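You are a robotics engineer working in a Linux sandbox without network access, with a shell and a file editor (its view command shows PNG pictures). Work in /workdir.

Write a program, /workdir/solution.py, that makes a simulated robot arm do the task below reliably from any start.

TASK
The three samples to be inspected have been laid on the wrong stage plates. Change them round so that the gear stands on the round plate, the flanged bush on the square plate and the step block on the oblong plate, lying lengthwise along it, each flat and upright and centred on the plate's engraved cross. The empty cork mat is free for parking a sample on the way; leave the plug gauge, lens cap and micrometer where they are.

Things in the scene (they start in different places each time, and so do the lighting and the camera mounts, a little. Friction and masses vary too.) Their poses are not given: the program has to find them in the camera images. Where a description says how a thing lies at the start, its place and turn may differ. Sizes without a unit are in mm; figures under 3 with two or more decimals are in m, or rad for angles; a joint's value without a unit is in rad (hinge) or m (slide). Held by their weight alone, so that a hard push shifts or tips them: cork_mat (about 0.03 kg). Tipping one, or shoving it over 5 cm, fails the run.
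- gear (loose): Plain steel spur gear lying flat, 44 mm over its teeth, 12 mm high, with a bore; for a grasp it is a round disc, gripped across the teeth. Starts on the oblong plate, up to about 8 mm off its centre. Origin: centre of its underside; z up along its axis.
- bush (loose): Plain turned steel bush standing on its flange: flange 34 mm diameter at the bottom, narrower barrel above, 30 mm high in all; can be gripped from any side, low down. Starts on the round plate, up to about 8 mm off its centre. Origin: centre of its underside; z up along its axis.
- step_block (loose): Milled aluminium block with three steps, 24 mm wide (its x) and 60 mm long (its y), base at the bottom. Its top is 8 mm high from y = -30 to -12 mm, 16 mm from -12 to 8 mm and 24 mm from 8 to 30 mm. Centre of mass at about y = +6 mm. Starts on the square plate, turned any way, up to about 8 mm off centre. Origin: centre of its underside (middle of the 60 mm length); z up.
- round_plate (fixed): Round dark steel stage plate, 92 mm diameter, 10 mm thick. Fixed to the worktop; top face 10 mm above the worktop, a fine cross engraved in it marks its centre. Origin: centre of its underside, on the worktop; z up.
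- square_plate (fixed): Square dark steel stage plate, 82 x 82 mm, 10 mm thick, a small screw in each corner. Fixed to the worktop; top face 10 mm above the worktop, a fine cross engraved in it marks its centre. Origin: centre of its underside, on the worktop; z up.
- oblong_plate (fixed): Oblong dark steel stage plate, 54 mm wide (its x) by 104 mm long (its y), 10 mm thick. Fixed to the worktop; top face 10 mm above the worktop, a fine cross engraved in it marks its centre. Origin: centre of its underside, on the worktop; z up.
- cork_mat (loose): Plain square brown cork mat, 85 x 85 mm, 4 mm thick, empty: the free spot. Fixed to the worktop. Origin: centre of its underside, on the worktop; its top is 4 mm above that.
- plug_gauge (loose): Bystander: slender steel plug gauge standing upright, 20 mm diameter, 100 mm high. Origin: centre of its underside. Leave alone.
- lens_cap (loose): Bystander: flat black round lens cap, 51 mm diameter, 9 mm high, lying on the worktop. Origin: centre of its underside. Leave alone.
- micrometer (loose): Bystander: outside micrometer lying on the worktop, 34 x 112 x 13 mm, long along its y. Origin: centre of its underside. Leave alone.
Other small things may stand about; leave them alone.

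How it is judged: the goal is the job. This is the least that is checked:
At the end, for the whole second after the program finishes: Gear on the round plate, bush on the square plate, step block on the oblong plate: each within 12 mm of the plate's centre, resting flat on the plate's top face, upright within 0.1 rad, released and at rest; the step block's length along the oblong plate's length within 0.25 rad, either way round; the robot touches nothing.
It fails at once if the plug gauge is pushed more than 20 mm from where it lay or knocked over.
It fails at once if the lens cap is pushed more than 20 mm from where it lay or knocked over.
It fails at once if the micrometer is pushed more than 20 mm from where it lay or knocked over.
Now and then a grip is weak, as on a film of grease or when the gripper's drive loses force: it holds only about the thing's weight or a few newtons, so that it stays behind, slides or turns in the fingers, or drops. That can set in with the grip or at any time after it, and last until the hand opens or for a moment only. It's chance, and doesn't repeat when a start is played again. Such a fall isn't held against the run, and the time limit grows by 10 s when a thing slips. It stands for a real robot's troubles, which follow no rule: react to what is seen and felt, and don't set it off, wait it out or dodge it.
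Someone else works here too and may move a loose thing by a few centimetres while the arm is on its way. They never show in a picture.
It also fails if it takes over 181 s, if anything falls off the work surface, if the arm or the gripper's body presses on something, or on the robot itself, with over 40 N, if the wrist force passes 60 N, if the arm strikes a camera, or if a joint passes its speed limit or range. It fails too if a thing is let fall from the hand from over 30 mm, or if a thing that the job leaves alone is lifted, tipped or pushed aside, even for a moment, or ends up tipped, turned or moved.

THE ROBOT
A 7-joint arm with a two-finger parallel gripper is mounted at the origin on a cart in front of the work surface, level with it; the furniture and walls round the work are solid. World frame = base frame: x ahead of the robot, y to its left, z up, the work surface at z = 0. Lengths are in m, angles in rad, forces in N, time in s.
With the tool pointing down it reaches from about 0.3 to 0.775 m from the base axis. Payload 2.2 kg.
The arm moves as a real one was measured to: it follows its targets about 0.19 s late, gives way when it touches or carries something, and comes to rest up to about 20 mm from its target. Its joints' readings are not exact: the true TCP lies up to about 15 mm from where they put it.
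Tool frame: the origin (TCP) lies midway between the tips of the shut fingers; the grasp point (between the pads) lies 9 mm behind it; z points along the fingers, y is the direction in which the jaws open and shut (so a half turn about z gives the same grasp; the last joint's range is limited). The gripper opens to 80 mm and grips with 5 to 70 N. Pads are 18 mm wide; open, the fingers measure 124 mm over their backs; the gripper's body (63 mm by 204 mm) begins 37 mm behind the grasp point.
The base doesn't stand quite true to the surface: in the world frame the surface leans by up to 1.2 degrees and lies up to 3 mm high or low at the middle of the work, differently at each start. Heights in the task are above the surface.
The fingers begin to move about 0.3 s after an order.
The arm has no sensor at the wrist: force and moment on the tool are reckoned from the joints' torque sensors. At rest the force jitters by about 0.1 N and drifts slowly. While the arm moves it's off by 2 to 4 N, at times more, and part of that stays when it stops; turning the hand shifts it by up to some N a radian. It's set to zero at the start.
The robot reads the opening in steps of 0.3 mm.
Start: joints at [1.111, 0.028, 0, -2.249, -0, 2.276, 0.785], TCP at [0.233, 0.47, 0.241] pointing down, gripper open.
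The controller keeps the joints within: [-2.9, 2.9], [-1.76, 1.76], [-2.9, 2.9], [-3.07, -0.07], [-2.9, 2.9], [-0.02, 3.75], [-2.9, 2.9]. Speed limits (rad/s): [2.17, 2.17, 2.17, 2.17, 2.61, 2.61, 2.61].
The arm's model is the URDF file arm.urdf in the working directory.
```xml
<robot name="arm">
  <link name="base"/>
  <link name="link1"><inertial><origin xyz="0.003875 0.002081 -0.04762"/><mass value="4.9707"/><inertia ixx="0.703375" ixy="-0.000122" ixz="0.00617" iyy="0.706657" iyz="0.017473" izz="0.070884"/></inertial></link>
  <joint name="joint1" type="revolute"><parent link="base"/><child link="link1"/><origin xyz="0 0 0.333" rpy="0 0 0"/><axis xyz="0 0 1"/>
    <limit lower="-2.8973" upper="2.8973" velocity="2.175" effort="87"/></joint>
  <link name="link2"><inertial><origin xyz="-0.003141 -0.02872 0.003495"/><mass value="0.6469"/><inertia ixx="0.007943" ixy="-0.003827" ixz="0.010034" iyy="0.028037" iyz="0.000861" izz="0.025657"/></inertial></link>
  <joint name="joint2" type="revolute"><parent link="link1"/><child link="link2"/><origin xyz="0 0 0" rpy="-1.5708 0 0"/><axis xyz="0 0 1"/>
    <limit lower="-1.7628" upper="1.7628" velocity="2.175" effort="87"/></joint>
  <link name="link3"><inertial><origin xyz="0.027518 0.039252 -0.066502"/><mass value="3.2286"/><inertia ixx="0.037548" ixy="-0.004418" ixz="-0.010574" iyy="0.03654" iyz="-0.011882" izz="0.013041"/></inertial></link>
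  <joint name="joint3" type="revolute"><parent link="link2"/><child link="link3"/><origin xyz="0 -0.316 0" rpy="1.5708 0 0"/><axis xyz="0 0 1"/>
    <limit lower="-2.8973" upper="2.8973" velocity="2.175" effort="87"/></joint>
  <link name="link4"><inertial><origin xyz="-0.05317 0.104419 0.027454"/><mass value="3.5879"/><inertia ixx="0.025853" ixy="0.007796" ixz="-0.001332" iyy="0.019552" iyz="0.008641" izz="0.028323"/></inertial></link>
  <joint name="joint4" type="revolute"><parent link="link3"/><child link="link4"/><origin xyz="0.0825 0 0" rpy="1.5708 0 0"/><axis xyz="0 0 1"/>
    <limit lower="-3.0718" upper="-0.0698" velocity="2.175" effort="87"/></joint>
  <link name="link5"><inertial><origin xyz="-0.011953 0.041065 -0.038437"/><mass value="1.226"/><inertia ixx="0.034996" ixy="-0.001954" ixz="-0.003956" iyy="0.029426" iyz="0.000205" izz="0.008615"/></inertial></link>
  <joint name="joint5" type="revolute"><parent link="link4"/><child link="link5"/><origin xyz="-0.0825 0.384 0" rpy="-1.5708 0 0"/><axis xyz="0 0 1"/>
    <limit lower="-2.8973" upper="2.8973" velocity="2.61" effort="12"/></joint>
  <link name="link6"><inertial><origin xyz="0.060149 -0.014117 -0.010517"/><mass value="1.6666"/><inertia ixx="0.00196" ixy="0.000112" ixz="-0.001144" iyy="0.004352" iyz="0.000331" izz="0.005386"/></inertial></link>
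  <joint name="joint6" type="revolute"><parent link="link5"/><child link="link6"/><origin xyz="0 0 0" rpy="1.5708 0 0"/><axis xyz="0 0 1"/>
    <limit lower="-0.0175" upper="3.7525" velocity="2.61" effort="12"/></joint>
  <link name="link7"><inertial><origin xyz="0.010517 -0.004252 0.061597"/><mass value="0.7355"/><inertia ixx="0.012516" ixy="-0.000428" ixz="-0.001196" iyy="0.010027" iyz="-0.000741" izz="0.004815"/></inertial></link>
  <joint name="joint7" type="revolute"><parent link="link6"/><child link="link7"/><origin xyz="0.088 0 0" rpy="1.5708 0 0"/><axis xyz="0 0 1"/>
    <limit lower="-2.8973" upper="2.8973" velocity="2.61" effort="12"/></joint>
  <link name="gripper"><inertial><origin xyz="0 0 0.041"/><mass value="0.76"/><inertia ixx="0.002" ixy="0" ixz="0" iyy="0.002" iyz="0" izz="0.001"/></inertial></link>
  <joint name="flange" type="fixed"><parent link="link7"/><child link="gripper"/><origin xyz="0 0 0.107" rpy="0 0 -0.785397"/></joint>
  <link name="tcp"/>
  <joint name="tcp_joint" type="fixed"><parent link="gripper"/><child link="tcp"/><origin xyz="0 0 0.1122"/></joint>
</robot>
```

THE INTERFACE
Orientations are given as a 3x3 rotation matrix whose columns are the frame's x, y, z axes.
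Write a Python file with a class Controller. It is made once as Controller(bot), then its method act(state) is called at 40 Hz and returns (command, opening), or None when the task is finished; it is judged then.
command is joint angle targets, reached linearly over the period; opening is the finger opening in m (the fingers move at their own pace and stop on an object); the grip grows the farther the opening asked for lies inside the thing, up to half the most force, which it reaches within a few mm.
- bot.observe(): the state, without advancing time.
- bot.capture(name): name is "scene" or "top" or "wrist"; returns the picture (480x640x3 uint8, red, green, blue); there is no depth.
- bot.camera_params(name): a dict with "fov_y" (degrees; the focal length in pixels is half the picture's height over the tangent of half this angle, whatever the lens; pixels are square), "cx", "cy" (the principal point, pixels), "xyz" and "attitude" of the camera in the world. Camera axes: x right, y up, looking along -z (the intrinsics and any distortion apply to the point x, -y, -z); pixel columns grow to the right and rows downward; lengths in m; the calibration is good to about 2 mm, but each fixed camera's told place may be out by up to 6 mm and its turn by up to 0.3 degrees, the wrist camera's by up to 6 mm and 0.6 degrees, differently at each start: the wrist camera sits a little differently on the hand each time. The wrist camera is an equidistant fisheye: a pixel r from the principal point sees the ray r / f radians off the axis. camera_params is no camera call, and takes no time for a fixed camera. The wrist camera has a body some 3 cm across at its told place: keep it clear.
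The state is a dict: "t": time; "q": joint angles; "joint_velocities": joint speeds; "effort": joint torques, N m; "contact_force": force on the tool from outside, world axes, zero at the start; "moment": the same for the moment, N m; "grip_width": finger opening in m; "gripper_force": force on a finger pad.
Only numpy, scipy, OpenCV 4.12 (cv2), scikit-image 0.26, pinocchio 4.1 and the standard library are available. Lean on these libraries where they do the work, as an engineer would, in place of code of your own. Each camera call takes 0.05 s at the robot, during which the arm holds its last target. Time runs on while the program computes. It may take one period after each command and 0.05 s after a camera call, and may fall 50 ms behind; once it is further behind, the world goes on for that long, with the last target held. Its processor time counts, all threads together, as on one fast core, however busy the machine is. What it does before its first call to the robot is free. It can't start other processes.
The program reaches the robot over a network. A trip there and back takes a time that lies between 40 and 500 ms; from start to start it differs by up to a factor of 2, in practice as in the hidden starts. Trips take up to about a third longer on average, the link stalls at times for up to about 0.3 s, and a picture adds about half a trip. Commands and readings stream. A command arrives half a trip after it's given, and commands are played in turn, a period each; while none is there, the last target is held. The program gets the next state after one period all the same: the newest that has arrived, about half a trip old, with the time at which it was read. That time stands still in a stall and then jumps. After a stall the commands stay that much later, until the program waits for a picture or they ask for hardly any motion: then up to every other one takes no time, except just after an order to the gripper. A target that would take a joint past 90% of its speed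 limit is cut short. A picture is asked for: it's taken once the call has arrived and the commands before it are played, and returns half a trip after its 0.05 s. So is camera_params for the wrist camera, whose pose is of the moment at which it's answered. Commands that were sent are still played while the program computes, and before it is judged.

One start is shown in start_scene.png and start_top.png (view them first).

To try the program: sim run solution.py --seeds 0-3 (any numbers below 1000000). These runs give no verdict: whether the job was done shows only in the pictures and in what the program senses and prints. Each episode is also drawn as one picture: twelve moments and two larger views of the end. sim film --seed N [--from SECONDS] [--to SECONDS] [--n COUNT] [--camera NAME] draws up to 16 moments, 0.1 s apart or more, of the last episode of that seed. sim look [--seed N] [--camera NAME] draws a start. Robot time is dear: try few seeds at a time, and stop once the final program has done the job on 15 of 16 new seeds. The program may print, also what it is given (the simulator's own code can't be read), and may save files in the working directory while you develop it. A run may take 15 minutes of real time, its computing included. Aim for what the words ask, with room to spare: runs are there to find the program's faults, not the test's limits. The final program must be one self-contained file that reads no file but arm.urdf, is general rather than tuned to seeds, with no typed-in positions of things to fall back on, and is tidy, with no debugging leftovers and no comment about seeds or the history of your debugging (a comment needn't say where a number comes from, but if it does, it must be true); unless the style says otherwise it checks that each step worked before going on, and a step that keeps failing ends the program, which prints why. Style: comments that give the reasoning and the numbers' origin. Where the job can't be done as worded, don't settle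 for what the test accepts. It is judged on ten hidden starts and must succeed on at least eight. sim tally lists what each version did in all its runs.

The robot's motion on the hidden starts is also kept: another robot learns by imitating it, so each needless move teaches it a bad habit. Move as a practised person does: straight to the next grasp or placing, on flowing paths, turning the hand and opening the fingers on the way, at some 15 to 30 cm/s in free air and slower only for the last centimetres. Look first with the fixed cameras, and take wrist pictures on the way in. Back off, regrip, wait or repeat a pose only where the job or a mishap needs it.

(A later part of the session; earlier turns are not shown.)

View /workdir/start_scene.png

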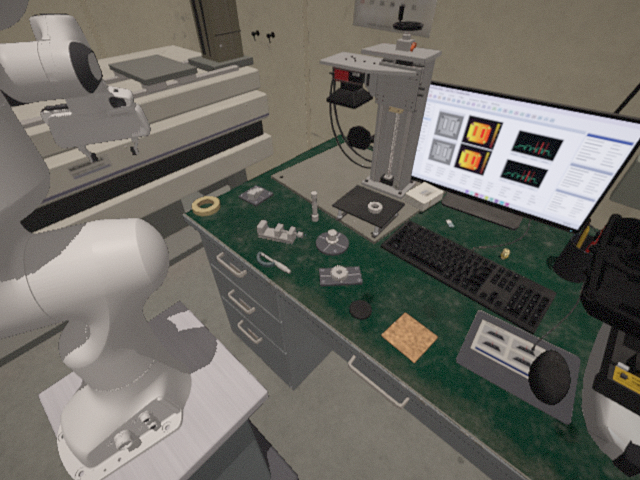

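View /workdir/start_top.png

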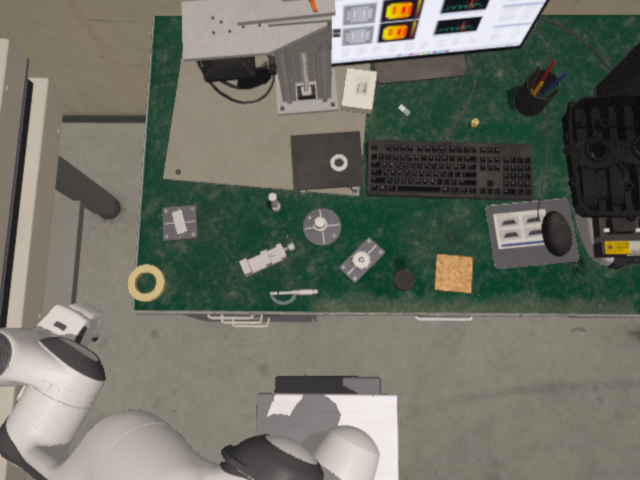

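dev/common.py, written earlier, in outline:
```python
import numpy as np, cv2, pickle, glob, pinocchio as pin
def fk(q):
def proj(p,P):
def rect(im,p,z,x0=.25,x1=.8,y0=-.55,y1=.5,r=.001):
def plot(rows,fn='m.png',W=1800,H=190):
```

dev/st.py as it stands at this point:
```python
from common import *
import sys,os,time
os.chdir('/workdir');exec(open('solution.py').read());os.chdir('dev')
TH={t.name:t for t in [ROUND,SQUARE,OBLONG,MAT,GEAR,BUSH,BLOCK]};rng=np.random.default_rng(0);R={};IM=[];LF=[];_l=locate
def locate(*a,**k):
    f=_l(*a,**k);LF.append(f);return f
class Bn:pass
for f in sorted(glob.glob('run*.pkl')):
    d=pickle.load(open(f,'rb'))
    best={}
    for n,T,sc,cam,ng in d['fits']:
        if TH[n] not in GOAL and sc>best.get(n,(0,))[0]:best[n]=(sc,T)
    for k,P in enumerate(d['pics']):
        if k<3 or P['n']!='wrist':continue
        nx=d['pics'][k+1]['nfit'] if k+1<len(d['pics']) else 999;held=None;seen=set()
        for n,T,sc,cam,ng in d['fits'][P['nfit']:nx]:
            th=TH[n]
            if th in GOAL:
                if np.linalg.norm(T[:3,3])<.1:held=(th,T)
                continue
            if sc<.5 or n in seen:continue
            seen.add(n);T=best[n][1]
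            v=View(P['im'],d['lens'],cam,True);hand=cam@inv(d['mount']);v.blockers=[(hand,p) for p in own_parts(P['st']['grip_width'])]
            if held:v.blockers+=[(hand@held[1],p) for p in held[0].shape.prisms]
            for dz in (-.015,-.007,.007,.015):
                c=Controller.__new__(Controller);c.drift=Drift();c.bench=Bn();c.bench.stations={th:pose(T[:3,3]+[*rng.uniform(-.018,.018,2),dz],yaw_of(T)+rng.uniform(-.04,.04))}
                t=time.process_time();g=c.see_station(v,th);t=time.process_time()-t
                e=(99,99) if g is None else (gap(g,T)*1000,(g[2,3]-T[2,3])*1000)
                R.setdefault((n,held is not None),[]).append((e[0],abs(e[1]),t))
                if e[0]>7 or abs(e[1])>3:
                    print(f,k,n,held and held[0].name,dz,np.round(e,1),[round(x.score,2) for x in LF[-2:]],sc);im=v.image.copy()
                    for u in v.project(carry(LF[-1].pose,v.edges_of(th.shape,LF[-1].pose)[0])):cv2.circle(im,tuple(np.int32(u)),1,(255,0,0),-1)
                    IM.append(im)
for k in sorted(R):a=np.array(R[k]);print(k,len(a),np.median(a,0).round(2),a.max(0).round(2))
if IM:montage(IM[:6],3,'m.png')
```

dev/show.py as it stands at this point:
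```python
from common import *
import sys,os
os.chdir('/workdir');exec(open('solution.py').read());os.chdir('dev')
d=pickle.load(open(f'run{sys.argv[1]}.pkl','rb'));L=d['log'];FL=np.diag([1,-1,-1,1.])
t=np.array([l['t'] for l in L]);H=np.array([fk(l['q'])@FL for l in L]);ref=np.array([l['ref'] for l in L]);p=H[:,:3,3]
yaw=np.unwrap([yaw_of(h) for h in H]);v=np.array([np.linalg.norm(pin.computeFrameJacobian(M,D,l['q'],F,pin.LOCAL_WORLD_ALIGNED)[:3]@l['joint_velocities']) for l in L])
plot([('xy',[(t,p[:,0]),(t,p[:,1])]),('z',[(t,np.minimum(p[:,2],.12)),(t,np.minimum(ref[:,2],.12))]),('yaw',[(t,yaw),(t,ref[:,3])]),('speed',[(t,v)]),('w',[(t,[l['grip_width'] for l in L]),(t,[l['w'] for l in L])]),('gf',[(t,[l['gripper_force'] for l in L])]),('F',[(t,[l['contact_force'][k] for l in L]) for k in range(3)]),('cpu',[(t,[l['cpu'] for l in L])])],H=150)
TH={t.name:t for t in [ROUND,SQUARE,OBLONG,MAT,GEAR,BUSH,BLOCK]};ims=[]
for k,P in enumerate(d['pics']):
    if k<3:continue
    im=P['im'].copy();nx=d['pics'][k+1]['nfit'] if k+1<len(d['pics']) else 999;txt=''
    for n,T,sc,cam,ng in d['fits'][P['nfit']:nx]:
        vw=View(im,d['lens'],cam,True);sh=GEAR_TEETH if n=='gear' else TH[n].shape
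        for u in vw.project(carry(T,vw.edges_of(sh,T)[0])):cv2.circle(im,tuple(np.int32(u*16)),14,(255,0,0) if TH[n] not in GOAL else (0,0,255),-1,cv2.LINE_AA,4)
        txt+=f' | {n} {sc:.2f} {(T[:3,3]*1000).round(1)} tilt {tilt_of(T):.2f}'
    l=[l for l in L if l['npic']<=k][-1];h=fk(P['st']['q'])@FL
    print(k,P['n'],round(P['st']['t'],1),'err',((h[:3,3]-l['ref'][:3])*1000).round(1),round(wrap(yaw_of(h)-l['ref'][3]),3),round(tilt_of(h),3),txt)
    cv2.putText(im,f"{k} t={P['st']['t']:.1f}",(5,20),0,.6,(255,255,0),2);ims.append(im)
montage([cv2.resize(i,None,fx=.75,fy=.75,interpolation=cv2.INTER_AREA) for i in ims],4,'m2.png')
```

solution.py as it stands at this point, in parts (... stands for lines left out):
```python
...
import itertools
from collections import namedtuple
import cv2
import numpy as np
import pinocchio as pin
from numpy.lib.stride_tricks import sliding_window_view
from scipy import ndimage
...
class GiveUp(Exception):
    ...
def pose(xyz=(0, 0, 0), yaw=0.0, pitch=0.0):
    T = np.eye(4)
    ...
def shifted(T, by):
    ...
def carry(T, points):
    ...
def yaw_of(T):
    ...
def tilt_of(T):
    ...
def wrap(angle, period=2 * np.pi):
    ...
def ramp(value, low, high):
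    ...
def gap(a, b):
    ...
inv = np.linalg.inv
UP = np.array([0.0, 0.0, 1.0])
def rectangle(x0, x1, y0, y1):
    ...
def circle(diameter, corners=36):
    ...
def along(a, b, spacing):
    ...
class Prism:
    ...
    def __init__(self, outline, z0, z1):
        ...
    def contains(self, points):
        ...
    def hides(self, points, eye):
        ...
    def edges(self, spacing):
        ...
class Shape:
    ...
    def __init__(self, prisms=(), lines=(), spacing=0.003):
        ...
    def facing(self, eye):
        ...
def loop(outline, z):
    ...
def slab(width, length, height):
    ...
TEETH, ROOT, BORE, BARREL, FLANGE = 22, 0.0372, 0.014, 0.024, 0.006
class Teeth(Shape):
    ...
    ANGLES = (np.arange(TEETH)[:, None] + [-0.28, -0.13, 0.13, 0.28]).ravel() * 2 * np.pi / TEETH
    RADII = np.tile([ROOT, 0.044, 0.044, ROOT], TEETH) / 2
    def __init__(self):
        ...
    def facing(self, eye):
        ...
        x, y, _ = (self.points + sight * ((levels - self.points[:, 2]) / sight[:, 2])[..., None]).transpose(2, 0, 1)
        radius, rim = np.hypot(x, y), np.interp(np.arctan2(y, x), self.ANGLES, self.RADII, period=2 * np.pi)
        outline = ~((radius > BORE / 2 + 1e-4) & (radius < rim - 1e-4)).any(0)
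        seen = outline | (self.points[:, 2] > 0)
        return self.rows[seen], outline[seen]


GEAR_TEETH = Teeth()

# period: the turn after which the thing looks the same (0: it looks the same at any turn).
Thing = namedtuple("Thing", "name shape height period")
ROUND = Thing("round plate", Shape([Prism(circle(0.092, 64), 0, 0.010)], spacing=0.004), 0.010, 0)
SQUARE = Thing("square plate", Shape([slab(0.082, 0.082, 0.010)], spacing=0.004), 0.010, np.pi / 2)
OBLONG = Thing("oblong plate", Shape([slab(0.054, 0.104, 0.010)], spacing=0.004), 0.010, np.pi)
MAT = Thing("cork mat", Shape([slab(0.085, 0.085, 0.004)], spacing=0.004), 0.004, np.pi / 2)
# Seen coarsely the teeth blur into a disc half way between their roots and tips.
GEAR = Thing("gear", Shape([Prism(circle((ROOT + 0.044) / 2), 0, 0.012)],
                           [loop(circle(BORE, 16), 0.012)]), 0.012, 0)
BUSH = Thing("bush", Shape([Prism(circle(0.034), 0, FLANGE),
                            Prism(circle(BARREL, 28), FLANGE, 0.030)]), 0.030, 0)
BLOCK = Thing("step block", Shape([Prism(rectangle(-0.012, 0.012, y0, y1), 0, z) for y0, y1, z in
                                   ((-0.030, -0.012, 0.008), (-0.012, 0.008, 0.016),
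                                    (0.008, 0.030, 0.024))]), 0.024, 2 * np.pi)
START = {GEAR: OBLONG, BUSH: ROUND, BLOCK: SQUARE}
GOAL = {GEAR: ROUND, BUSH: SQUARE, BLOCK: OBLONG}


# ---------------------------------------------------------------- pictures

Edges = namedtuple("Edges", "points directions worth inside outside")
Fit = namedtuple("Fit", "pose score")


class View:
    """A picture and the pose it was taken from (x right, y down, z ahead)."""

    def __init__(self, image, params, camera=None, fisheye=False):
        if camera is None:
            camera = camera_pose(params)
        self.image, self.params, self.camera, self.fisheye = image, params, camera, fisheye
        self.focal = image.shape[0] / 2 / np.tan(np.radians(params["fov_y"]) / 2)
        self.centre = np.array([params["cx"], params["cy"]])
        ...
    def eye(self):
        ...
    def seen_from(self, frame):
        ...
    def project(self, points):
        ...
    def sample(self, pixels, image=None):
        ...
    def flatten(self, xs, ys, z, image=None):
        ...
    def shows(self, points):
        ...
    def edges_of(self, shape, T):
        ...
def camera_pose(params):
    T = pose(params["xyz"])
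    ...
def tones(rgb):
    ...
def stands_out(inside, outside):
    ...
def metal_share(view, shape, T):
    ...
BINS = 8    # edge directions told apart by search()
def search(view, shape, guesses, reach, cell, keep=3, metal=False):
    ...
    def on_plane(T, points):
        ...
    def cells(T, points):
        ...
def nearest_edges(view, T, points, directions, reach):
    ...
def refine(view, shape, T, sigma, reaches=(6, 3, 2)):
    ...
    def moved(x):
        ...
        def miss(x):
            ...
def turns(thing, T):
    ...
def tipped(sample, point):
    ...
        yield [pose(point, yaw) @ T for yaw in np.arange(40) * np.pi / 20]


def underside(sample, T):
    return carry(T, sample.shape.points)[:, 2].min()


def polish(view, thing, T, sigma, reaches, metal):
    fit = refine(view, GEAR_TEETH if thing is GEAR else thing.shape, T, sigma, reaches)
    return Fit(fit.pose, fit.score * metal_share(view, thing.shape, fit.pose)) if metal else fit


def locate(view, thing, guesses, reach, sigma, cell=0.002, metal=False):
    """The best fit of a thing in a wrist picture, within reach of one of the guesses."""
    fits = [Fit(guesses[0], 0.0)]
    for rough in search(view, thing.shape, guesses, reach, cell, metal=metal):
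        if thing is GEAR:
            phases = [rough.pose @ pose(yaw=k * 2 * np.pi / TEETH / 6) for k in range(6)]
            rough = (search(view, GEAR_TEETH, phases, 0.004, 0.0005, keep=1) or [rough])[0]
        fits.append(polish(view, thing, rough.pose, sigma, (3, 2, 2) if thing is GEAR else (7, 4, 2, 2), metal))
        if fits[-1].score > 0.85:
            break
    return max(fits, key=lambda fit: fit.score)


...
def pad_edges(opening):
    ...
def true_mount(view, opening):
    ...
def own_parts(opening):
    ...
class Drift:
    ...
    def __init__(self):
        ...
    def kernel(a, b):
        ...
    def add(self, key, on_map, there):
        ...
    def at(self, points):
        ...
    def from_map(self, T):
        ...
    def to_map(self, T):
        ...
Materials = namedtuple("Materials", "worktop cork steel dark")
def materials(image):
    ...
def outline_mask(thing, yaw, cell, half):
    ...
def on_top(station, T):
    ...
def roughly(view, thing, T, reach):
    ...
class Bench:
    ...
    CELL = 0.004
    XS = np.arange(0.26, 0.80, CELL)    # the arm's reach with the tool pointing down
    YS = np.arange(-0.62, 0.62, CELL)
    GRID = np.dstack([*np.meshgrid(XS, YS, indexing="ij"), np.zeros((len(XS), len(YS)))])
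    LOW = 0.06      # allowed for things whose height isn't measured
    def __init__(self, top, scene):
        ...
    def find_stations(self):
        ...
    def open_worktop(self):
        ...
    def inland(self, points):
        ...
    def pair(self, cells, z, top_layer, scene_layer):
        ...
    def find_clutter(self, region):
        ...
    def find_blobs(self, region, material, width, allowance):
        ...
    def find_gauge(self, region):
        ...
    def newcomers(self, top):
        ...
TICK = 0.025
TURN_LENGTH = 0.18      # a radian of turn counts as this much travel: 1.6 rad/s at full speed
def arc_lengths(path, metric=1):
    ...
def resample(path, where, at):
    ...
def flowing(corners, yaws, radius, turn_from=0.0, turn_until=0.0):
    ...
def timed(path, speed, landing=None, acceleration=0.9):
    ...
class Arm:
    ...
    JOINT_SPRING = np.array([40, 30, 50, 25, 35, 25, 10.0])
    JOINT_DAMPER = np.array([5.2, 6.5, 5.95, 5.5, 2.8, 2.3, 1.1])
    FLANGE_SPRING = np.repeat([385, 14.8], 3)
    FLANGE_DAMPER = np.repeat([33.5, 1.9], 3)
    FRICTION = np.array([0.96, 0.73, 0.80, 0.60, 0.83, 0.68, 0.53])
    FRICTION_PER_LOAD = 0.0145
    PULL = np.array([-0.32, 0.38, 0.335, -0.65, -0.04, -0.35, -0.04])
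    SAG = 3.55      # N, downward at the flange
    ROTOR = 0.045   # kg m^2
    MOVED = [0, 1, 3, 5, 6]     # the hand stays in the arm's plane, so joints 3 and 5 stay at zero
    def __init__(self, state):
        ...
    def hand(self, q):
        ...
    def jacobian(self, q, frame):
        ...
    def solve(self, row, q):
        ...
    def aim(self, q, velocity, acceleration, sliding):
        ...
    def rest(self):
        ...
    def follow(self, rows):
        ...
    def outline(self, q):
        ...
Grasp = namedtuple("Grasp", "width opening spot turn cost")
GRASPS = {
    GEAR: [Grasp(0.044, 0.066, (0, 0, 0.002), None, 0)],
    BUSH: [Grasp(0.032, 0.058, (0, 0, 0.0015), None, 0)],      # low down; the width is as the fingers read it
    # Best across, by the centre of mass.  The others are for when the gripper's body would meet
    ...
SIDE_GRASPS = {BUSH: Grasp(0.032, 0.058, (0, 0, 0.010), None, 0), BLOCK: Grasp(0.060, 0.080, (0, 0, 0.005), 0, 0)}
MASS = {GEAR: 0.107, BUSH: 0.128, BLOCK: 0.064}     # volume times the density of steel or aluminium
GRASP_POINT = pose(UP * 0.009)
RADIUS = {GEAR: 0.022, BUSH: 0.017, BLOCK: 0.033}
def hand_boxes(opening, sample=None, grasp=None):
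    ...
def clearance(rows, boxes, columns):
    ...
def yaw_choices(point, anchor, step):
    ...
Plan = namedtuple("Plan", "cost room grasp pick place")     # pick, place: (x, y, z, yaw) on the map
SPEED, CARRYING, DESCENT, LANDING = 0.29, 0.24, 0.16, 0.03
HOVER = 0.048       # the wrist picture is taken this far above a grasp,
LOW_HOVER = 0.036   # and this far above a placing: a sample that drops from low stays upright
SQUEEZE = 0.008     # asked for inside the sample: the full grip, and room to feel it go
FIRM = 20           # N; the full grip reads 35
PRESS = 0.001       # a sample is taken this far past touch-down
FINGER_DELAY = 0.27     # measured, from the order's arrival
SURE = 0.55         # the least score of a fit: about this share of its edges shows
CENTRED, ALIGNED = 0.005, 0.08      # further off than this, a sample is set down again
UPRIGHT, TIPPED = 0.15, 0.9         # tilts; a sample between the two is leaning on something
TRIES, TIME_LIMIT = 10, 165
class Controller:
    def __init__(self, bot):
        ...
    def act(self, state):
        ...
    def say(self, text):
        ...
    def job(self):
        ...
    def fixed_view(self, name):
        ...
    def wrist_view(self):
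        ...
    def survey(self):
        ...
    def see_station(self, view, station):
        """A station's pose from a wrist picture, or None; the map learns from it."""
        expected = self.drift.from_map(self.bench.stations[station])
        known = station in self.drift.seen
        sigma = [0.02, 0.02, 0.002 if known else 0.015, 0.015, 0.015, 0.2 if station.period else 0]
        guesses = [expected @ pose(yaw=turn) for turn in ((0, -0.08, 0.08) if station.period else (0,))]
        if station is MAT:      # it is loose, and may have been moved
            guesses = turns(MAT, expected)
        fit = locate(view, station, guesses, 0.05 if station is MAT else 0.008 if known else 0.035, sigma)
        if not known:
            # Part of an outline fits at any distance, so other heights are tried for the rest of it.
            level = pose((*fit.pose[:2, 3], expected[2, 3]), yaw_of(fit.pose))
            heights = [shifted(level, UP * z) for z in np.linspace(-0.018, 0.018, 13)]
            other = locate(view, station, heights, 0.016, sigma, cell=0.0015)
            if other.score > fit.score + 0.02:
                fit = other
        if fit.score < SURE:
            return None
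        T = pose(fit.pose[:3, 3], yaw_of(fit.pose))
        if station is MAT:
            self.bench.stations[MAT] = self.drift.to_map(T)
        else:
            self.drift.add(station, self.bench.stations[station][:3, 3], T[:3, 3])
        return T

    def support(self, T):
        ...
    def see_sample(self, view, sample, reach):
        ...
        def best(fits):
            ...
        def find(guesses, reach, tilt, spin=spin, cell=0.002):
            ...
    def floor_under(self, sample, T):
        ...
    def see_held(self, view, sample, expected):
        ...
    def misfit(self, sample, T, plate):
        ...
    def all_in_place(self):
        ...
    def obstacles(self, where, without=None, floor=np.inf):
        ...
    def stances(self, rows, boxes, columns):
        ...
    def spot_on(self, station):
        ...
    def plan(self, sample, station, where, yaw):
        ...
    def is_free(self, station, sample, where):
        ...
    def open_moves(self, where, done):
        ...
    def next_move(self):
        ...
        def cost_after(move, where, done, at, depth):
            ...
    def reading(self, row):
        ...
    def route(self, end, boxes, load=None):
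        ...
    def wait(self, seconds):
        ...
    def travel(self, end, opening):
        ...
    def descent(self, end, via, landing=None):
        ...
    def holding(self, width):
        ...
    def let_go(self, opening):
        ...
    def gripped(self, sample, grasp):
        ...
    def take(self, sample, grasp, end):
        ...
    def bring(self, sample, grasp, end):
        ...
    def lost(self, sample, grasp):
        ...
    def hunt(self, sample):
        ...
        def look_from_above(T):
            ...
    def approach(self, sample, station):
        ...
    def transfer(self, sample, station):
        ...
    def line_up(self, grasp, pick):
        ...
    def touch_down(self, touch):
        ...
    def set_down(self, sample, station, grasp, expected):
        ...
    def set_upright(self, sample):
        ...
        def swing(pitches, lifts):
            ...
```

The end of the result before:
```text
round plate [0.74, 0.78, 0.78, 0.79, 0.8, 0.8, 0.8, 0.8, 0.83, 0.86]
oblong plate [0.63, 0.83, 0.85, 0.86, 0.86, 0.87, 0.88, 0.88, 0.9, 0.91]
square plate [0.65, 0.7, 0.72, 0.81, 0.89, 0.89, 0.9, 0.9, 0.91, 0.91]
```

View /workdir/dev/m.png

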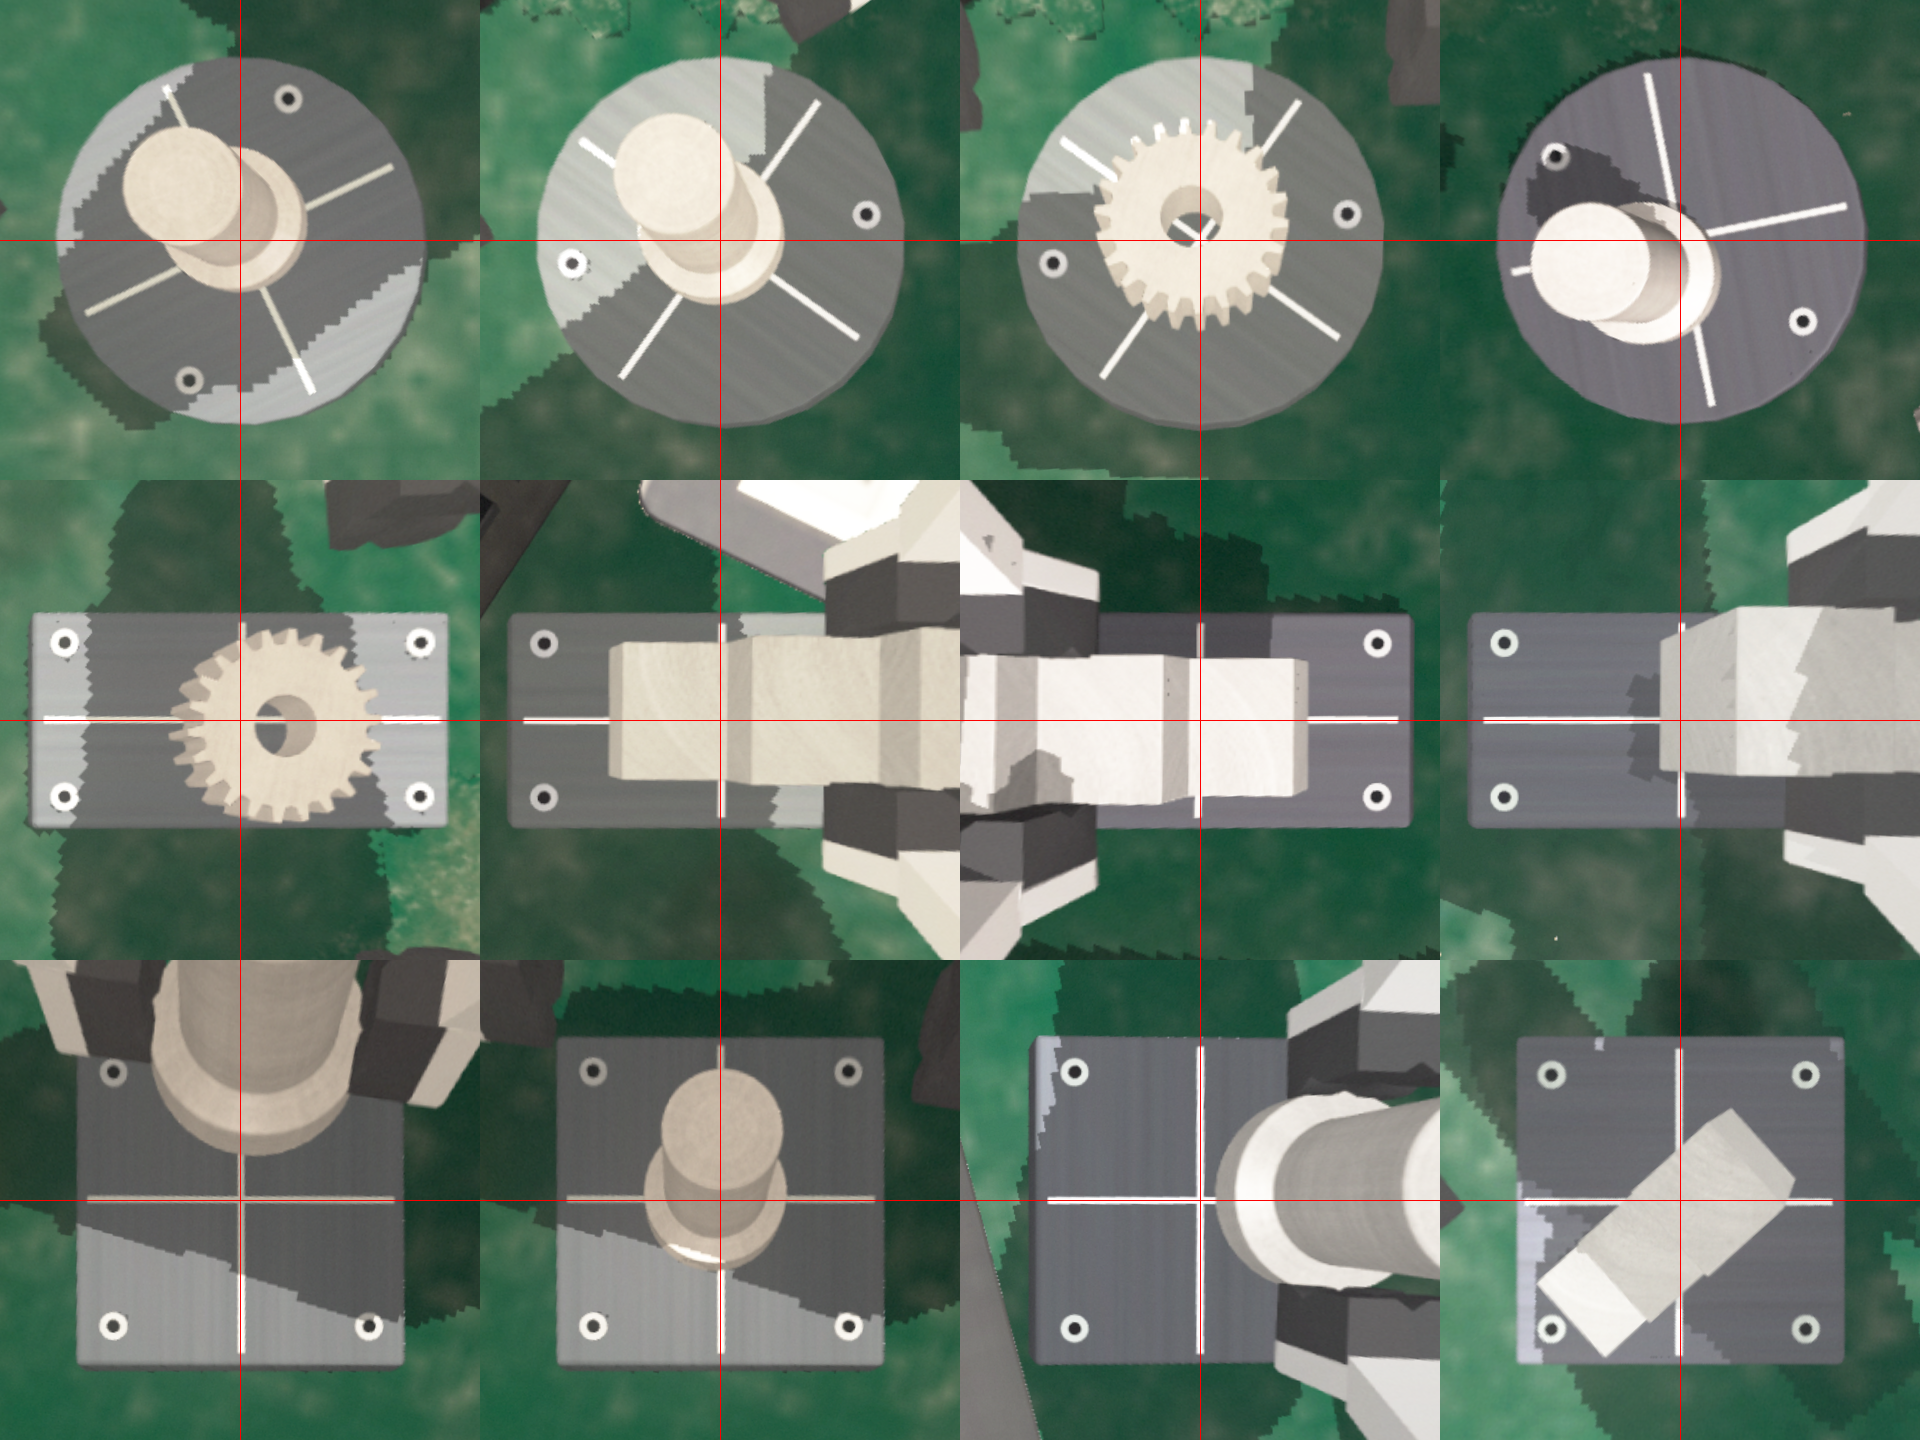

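```bash
cd /workdir && python - <<'E'
exec(open('dev/ed.py').read())
rep('''GEAR_TEETH = Teeth()

''','')
rep('''GOAL = {GEAR: ROUND, BUSH: SQUARE, BLOCK: OBLONG}
''','''GOAL = {GEAR: ROUND, BUSH: SQUARE, BLOCK: OBLONG}


def with_screws(plate, x, y):
    """A plate and its four 7 mm screw heads, which still show where shade hides its outline."""
    heads = [loop(circle(0.007, 32) + corner, plate.height) for corner in rectangle(-x, x, -y, y)]
    return Shape(plate.shape.prisms, heads, spacing=0.004)


# What only the wrist camera resolves; the screws' places were measured in its pictures.
CLOSE_UP = {GEAR: Teeth(), SQUARE: with_screws(SQUARE, 0.032, 0.032), OBLONG: with_screws(OBLONG, 0.0192, 0.0445)}
''')
between("def polish(","def locate(",'''def polish(view, thing, T, sigma, reaches, metal):
    """refine() in full detail.  A scrap of outline fits almost anything, so it counts for less."""
    T, score = refine(view, CLOSE_UP.get(thing, thing.shape), T, sigma, reaches)
    score *= ramp(view.shows(carry(T, thing.shape.points)).mean(), 0.15, 0.4)
    return Fit(T, score * metal_share(view, thing.shape, T) if metal else score)


''')
rep("search(view, GEAR_TEETH, phases","search(view, CLOSE_UP[GEAR], phases")
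save()
E
cd dev; sed -i "s/GEAR_TEETH if n=='gear' else TH\[n\].shape/CLOSE_UP.get(TH[n],TH[n].shape)/" show.py; sed -i "s/R.setdefault((n,held is not None),\[\]).append((e\[0\],abs(e\[1\]),t))/R.setdefault((n,held is not None),[]).append((e[0],abs(e[1]),t,-max(x.score for x in LF[-2:])))/" st.py; OMP_NUM_THREADS=1 python st.py;  OMP_NUM_THREADS=1 python off.py x
```

```text
run3.pkl 8 oblong plate None 0.015 [45.8 21.5] [np.float64(0.58), np.float64(0.63)] 0.6310392022132874
run7.pkl 8 oblong plate step block -0.007 [33.4 -1.1] [np.float64(0.65), np.float64(0.71)] 0.853496253490448
run7.pkl 8 oblong plate step block 0.015 [33.4 -1.1] [np.float64(0.64), np.float64(0.71)] 0.853496253490448
('cork mat', False) 56 [ 0.05  0.01  0.03 -0.94] [ 2.12  0.94  0.04 -0.67]
('cork mat', True) 52 [ 0.24  0.22  0.04 -0.96] [ 6.27  0.74  0.04 -0.88]
('oblong plate', False) 84 [ 0.36  0.16  0.03 -0.91] [45.85 21.48  0.04 -0.63]
('oblong plate', True) 60 [ 0.23  0.32  0.03 -0.95] [33.4   1.14  0.05 -0.71]
('round plate', False) 116 [ 0.3   0.06  0.03 -0.97] [ 1.22  0.48  0.03 -0.84]
('round plate', True) 56 [ 0.41  0.16  0.02 -0.93] [ 1.82  0.67  0.03 -0.82]
('square plate', False) 100 [ 0.21  0.1   0.03 -0.9 ] [ 1.88  0.51  0.05 -0.82]
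('square plate', True) 60 [ 0.06  0.15  0.04 -0.9 ] [ 1.4   0.76  0.05 -0.77]
('bush', '') 34 [0.67 0.   0.   0.01] [0.93 0.01 0.   0.01] [1.   0.22 0.   0.02]
('bush', 'EMPTY') 57 [0.] [0.06] [0.25]
('bush', 'WRONG', 'gear') 39 [0.12] [0.18] [0.31]
('bush', 'WRONG', 'step block') 27 [0.08] [0.22] [0.31]
('bush', 'hand') 22 [0.36 0.   0.   0.01] [0.89 0.08 0.   0.01] [0.99 3.73 0.   0.02]
('cork mat', '') 27 [0.67 0.   0.   0.01] [0.93 0.   0.   0.01] [1.   0.4  0.   0.02]
('gear', '') 39 [0.77 0.   0.   0.01] [0.93 0.01 0.   0.01] [0.99 0.86 0.   0.03]
('gear', 'EMPTY') 57 [0.] [0.05] [0.25]
('gear', 'WRONG', 'bush') 34 [0.09] [0.14] [0.31]
('gear', 'WRONG', 'step block') 27 [0.09] [0.18] [0.27]
('gear', 'hand') 18 [0.78 0.   0.   0.01] [0.92 0.01 0.   0.01] [1.   0.28 0.   0.03]
('oblong plate', '') 36 [0.71 0.02 0.   0.02] [0.91 0.1  0.   0.02] [0.98 1.22 0.   0.03]
('round plate', '') 43 [0.77 0.   0.   0.01] [0.96 0.   0.   0.01] [0.99 0.4  0.   0.01]
('square plate', '') 40 [0.74 0.01 0.   0.01] [0.89 0.05 0.   0.02] [0.97 2.11 0.   0.03]
('step block', '') 27 [0.18 0.   0.   0.05] [0.9  0.02 0.   0.06] [ 0.98 19.93  3.14  0.07]
('step block', 'EMPTY') 57 [0.] [0.09] [0.76]
('step block', 'WRONG', 'bush') 34 [0.15] [0.26] [0.37]
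('step block', 'WRONG', 'gear') 39 [0.09] [0.22] [0.51]
('step block', 'hand') 17 [0.49 0.   0.   0.01] [0.94 0.02 0.   0.01] [0.99 2.59 0.   0.02]
```

```bash
cd /workdir && python - <<'E'
exec(open('dev/ed.py').read())
rep('''            guesses = turns(MAT, expected)
''','''            guesses = turns(MAT, expected)
        elif not known:
            guesses = [shifted(T, UP * z) for z in (0, -0.012, 0.012) for T in guesses]
''')
save()
E
cd dev; OMP_NUM_THREADS=1 python st.py; OMP_NUM_THREADS=1 python off.py x >/dev/null
```

View /workdir/dev/m.png

```text
run7.pkl 8 oblong plate step block -0.007 [33.4 -1.1] [np.float64(0.65), np.float64(0.71)] 0.853496253490448
('cork mat', False) 56 [ 0.05  0.01  0.03 -0.94] [ 2.12  0.94  0.04 -0.67]
('cork mat', True) 52 [ 0.24  0.22  0.03 -0.96] [ 6.27  0.74  0.04 -0.88]
('oblong plate', False) 84 [ 0.4   0.17  0.03 -0.91] [ 2.22  2.81  0.04 -0.86]
('oblong plate', True) 60 [ 0.23  0.32  0.03 -0.95] [33.4   1.14  0.05 -0.71]
('round plate', False) 116 [ 0.3   0.06  0.02 -0.97] [ 1.21  0.45  0.03 -0.86]
('round plate', True) 56 [ 0.41  0.16  0.02 -0.93] [ 1.82  0.65  0.03 -0.83]
('square plate', False) 100 [ 0.21  0.1   0.03 -0.9 ] [ 1.88  0.51  0.05 -0.82]
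('square plate', True) 60 [ 0.06  0.14  0.03 -0.9 ] [ 1.4   0.76  0.06 -0.77]
```

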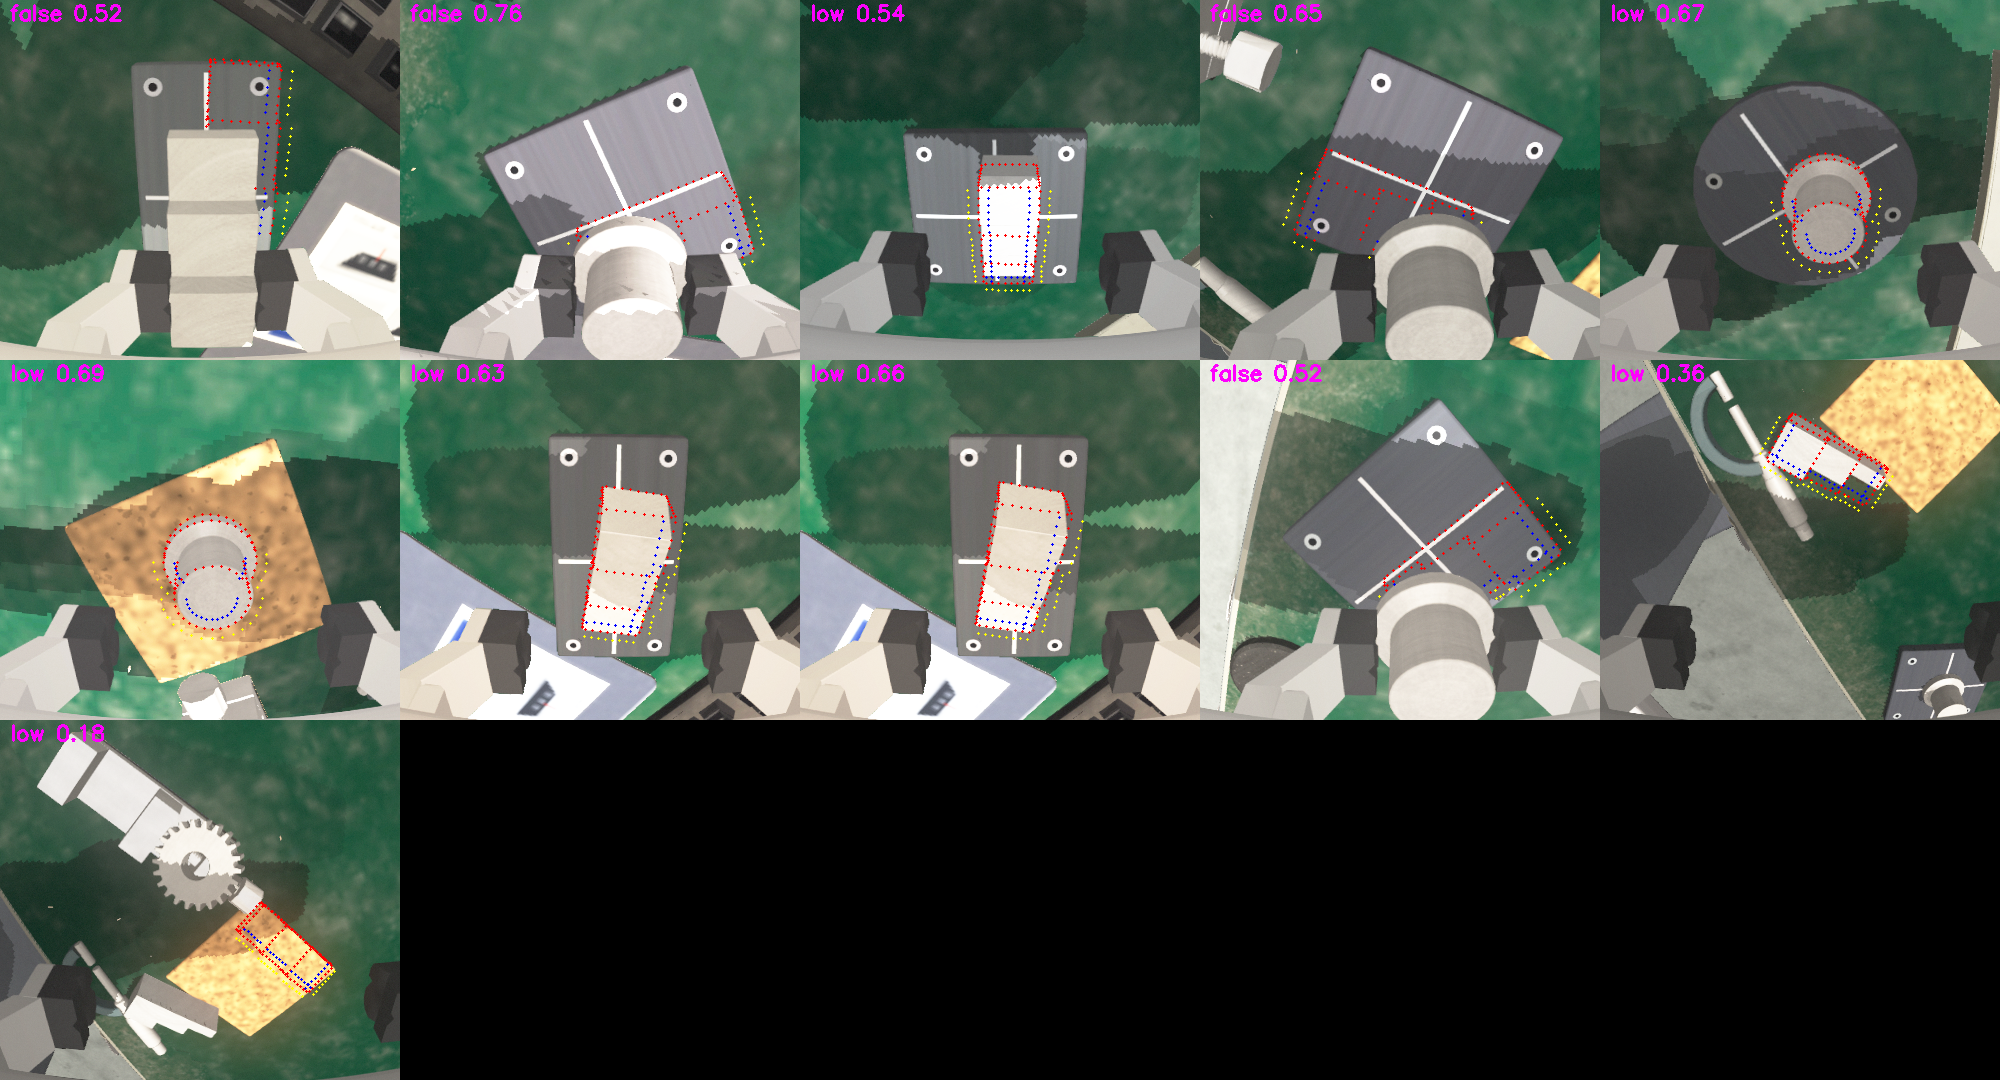

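```bash
cd /workdir/dev; cat > bl.py <<'E'
from common import *
import sys,os,time
os.chdir('/workdir');exec(open('solution.py').read());os.chdir('dev')
TH={t.name:t for t in [ROUND,SQUARE,OBLONG,MAT,GEAR,BUSH,BLOCK]};IM=[]
class Bn:pass
for f in sorted(glob.glob('run*.pkl')):
    d=pickle.load(open(f,'rb'))
    for k,P in enumerate(d['pics']):
        if k<3 or P['n']!='wrist':continue
        nx=d['pics'][k+1]['nfit'] if k+1<len(d['pics']) else 999;fs=d['fits'][P['nfit']:nx]
        st=[x for x in fs if TH[x[0]] not in GOAL];sm=[x for x in fs if TH[x[0]] in GOAL and np.linalg.norm(x[1][:3,3])>.1]
        if not st or not sm or sm[0][0]!='step block':continue
        cam=sm[0][3];v=View(P['im'],d['lens'],cam,True);hand=cam@inv(d['mount']);v.blockers=[(hand,p) for p in own_parts(P['st']['grip_width'])]
        c=Controller.__new__(Controller);c.drift=Drift();c.bench=Bn();c.bench.stations={TH[st[0][0]]:pose(st[0][1][:3,3],yaw_of(st[0][1]))};c.fallen=set()
        out=[]
        for dy in (0,.03,.06,.09):
            c.where={BLOCK:on_top(TH[st[0][0]],pose(st[0][1][:3,3],yaw_of(sm[0][1])+dy))};t=time.process_time();ok=c.see_sample(v,BLOCK,.055);T=c.where[BLOCK];t=time.process_time()-t
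            sc=polish(v,BLOCK,T,[1e-5]*6,(2,),True).score;out.append((round(sc,2),round(gap(T,sm[0][1])*1000,1),round(wrap(yaw_of(T)-yaw_of(sm[0][1])),2),round(tilt_of(T),2)))
            if sc<.8 and dy==0:
                im=v.image.copy()
                for u in v.project(carry(T,v.edges_of(BLOCK.shape,T)[0])):cv2.circle(im,tuple(np.int32(u)),1,(255,0,0),-1)
                IM.append(cv2.resize(im[140:400,170:450],None,fx=2,fy=2))
        print(f,k,round(sm[0][2],2),np.array(out).tolist())
montage(IM[:8],4,'m.png')
E
OMP_NUM_THREADS=1 python bl.py
```

View /workdir/dev/m.png

```text
run1.pkl 7 0.95 [[0.94, 0.4, 0.0, 0.02], [0.94, 0.4, 0.0, 0.02], [0.94, 0.4, 0.0, 0.02], [0.94, 0.4, 0.0, 0.02]]
run10.pkl 5 0.94 [[0.93, 0.1, 0.0, 0.01], [0.93, 0.1, 0.0, 0.01], [0.93, 0.1, 0.0, 0.01], [0.93, 0.1, 0.0, 0.01]]
run11.pkl 9 0.96 [[0.95, 0.2, 0.0, 0.02], [0.83, 2.2, -0.0, 0.01], [0.95, 0.2, 0.0, 0.02], [0.95, 0.2, 0.0, 0.02]]
run12.pkl 5 0.95 [[0.93, 0.1, -0.0, 0.03], [0.93, 0.1, -0.0, 0.03], [0.93, 0.1, -0.0, 0.03], [0.93, 0.1, -0.0, 0.03]]
run13.pkl 7 0.92 [[0.92, 0.1, 0.0, 0.01], [0.92, 0.1, 0.0, 0.01], [0.92, 0.1, 0.0, 0.01], [0.92, 0.1, 0.0, 0.01]]
run2.pkl 7 0.98 [[0.98, 0.3, 0.0, 0.0], [0.98, 0.3, 0.0, 0.0], [0.98, 0.3, 0.0, 0.0], [0.98, 0.3, -0.0, 0.0]]
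run24.pkl 5 0.7 [[0.94, 2.1, -0.01, 0.05], [0.94, 2.1, -0.01, 0.05], [0.94, 2.1, -0.01, 0.05], [0.95, 2.2, -0.01, 0.06]]
run28.pkl 3 0.85 [[0.84, 0.5, -0.0, 0.03], [0.6, 6.3, 0.02, 0.02], [0.6, 6.9, 0.02, 0.03], [0.84, 0.5, -0.0, 0.03]]
run28.pkl 9 0.97 [[0.97, 0.1, -0.0, 0.03], [0.97, 0.1, -0.0, 0.03], [0.97, 0.1, -0.0, 0.03], [0.97, 0.1, -0.0, 0.03]]
run28.pkl 11 0.93 [[0.92, 0.2, -0.0, 0.03], [0.92, 0.2, -0.0, 0.03], [0.92, 0.2, -0.0, 0.03], [0.92, 0.2, -0.0, 0.03]]
run3.pkl 3 0.68 [[0.87, 0.3, -0.0, 0.03], [0.87, 0.3, -0.0, 0.03], [0.87, 0.3, -0.0, 0.03], [0.87, 0.3, -0.0, 0.03]]
run3.pkl 4 0.6 [[0.9, 0.5, -0.0, 0.04], [0.9, 0.5, -0.0, 0.04], [0.9, 0.5, -0.0, 0.04], [0.9, 0.5, -0.0, 0.04]]
run4.pkl 5 0.88 [[0.87, 0.2, 0.0, 0.02], [0.87, 0.2, 0.0, 0.02], [0.87, 0.2, 0.0, 0.02], [0.87, 0.2, 0.0, 0.02]]
run5.pkl 7 0.99 [[0.98, 0.0, 0.0, 0.01], [0.98, 0.0, 0.0, 0.01], [0.98, 0.0, 0.0, 0.01], [0.98, 0.0, 0.0, 0.01]]
run5.pkl 13 0.98 [[0.99, 0.2, -0.0, 0.02], [0.99, 0.2, -0.0, 0.02], [0.99, 0.2, -0.01, 0.02], [0.99, 0.2, -0.0, 0.02]]
run6.pkl 7 0.9 [[0.9, 0.2, -0.0, 0.01], [0.89, 0.2, -0.0, 0.01], [0.9, 0.2, -0.0, 0.01], [0.9, 0.2, -0.0, 0.01]]
run7.pkl 7 0.91 [[0.93, 0.1, 0.01, 0.03], [0.93, 0.1, 0.01, 0.03], [0.93, 0.1, 0.01, 0.03], [0.93, 0.1, 0.01, 0.03]]
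run8.pkl 3 0.91 [[0.87, 0.5, -0.0, 0.02], [0.87, 0.5, -0.0, 0.02], [0.87, 0.5, -0.0, 0.02], [0.87, 0.5, -0.0, 0.02]]
run8.pkl 21 0.63 [[0.66, 0.4, 0.0, 0.05], [0.63, 1.8, -0.0, 0.1], [0.63, 0.5, 0.0, 0.05], [0.63, 1.8, -0.0, 0.1]]
run8.pkl 23 0.66 [[0.68, 0.9, -0.0, 0.06], [0.68, 0.9, -0.0, 0.06], [0.67, 0.8, -0.0, 0.04], [0.67, 0.7, -0.0, 0.04]]
run9.pkl 5 0.89 [[0.93, 0.6, -0.0, 0.02], [0.93, 0.6, -0.0, 0.02], [0.93, 0.6, -0.0, 0.02], [0.93, 0.6, -0.0, 0.02]]
run9.pkl 10 0.37 [[0.04, 29.8, 0.0, 0.0], [0.03, 29.8, 0.03, 0.0], [0.06, 29.8, 0.06, 0.0], [0.04, 29.8, 0.09, 0.0]]
```

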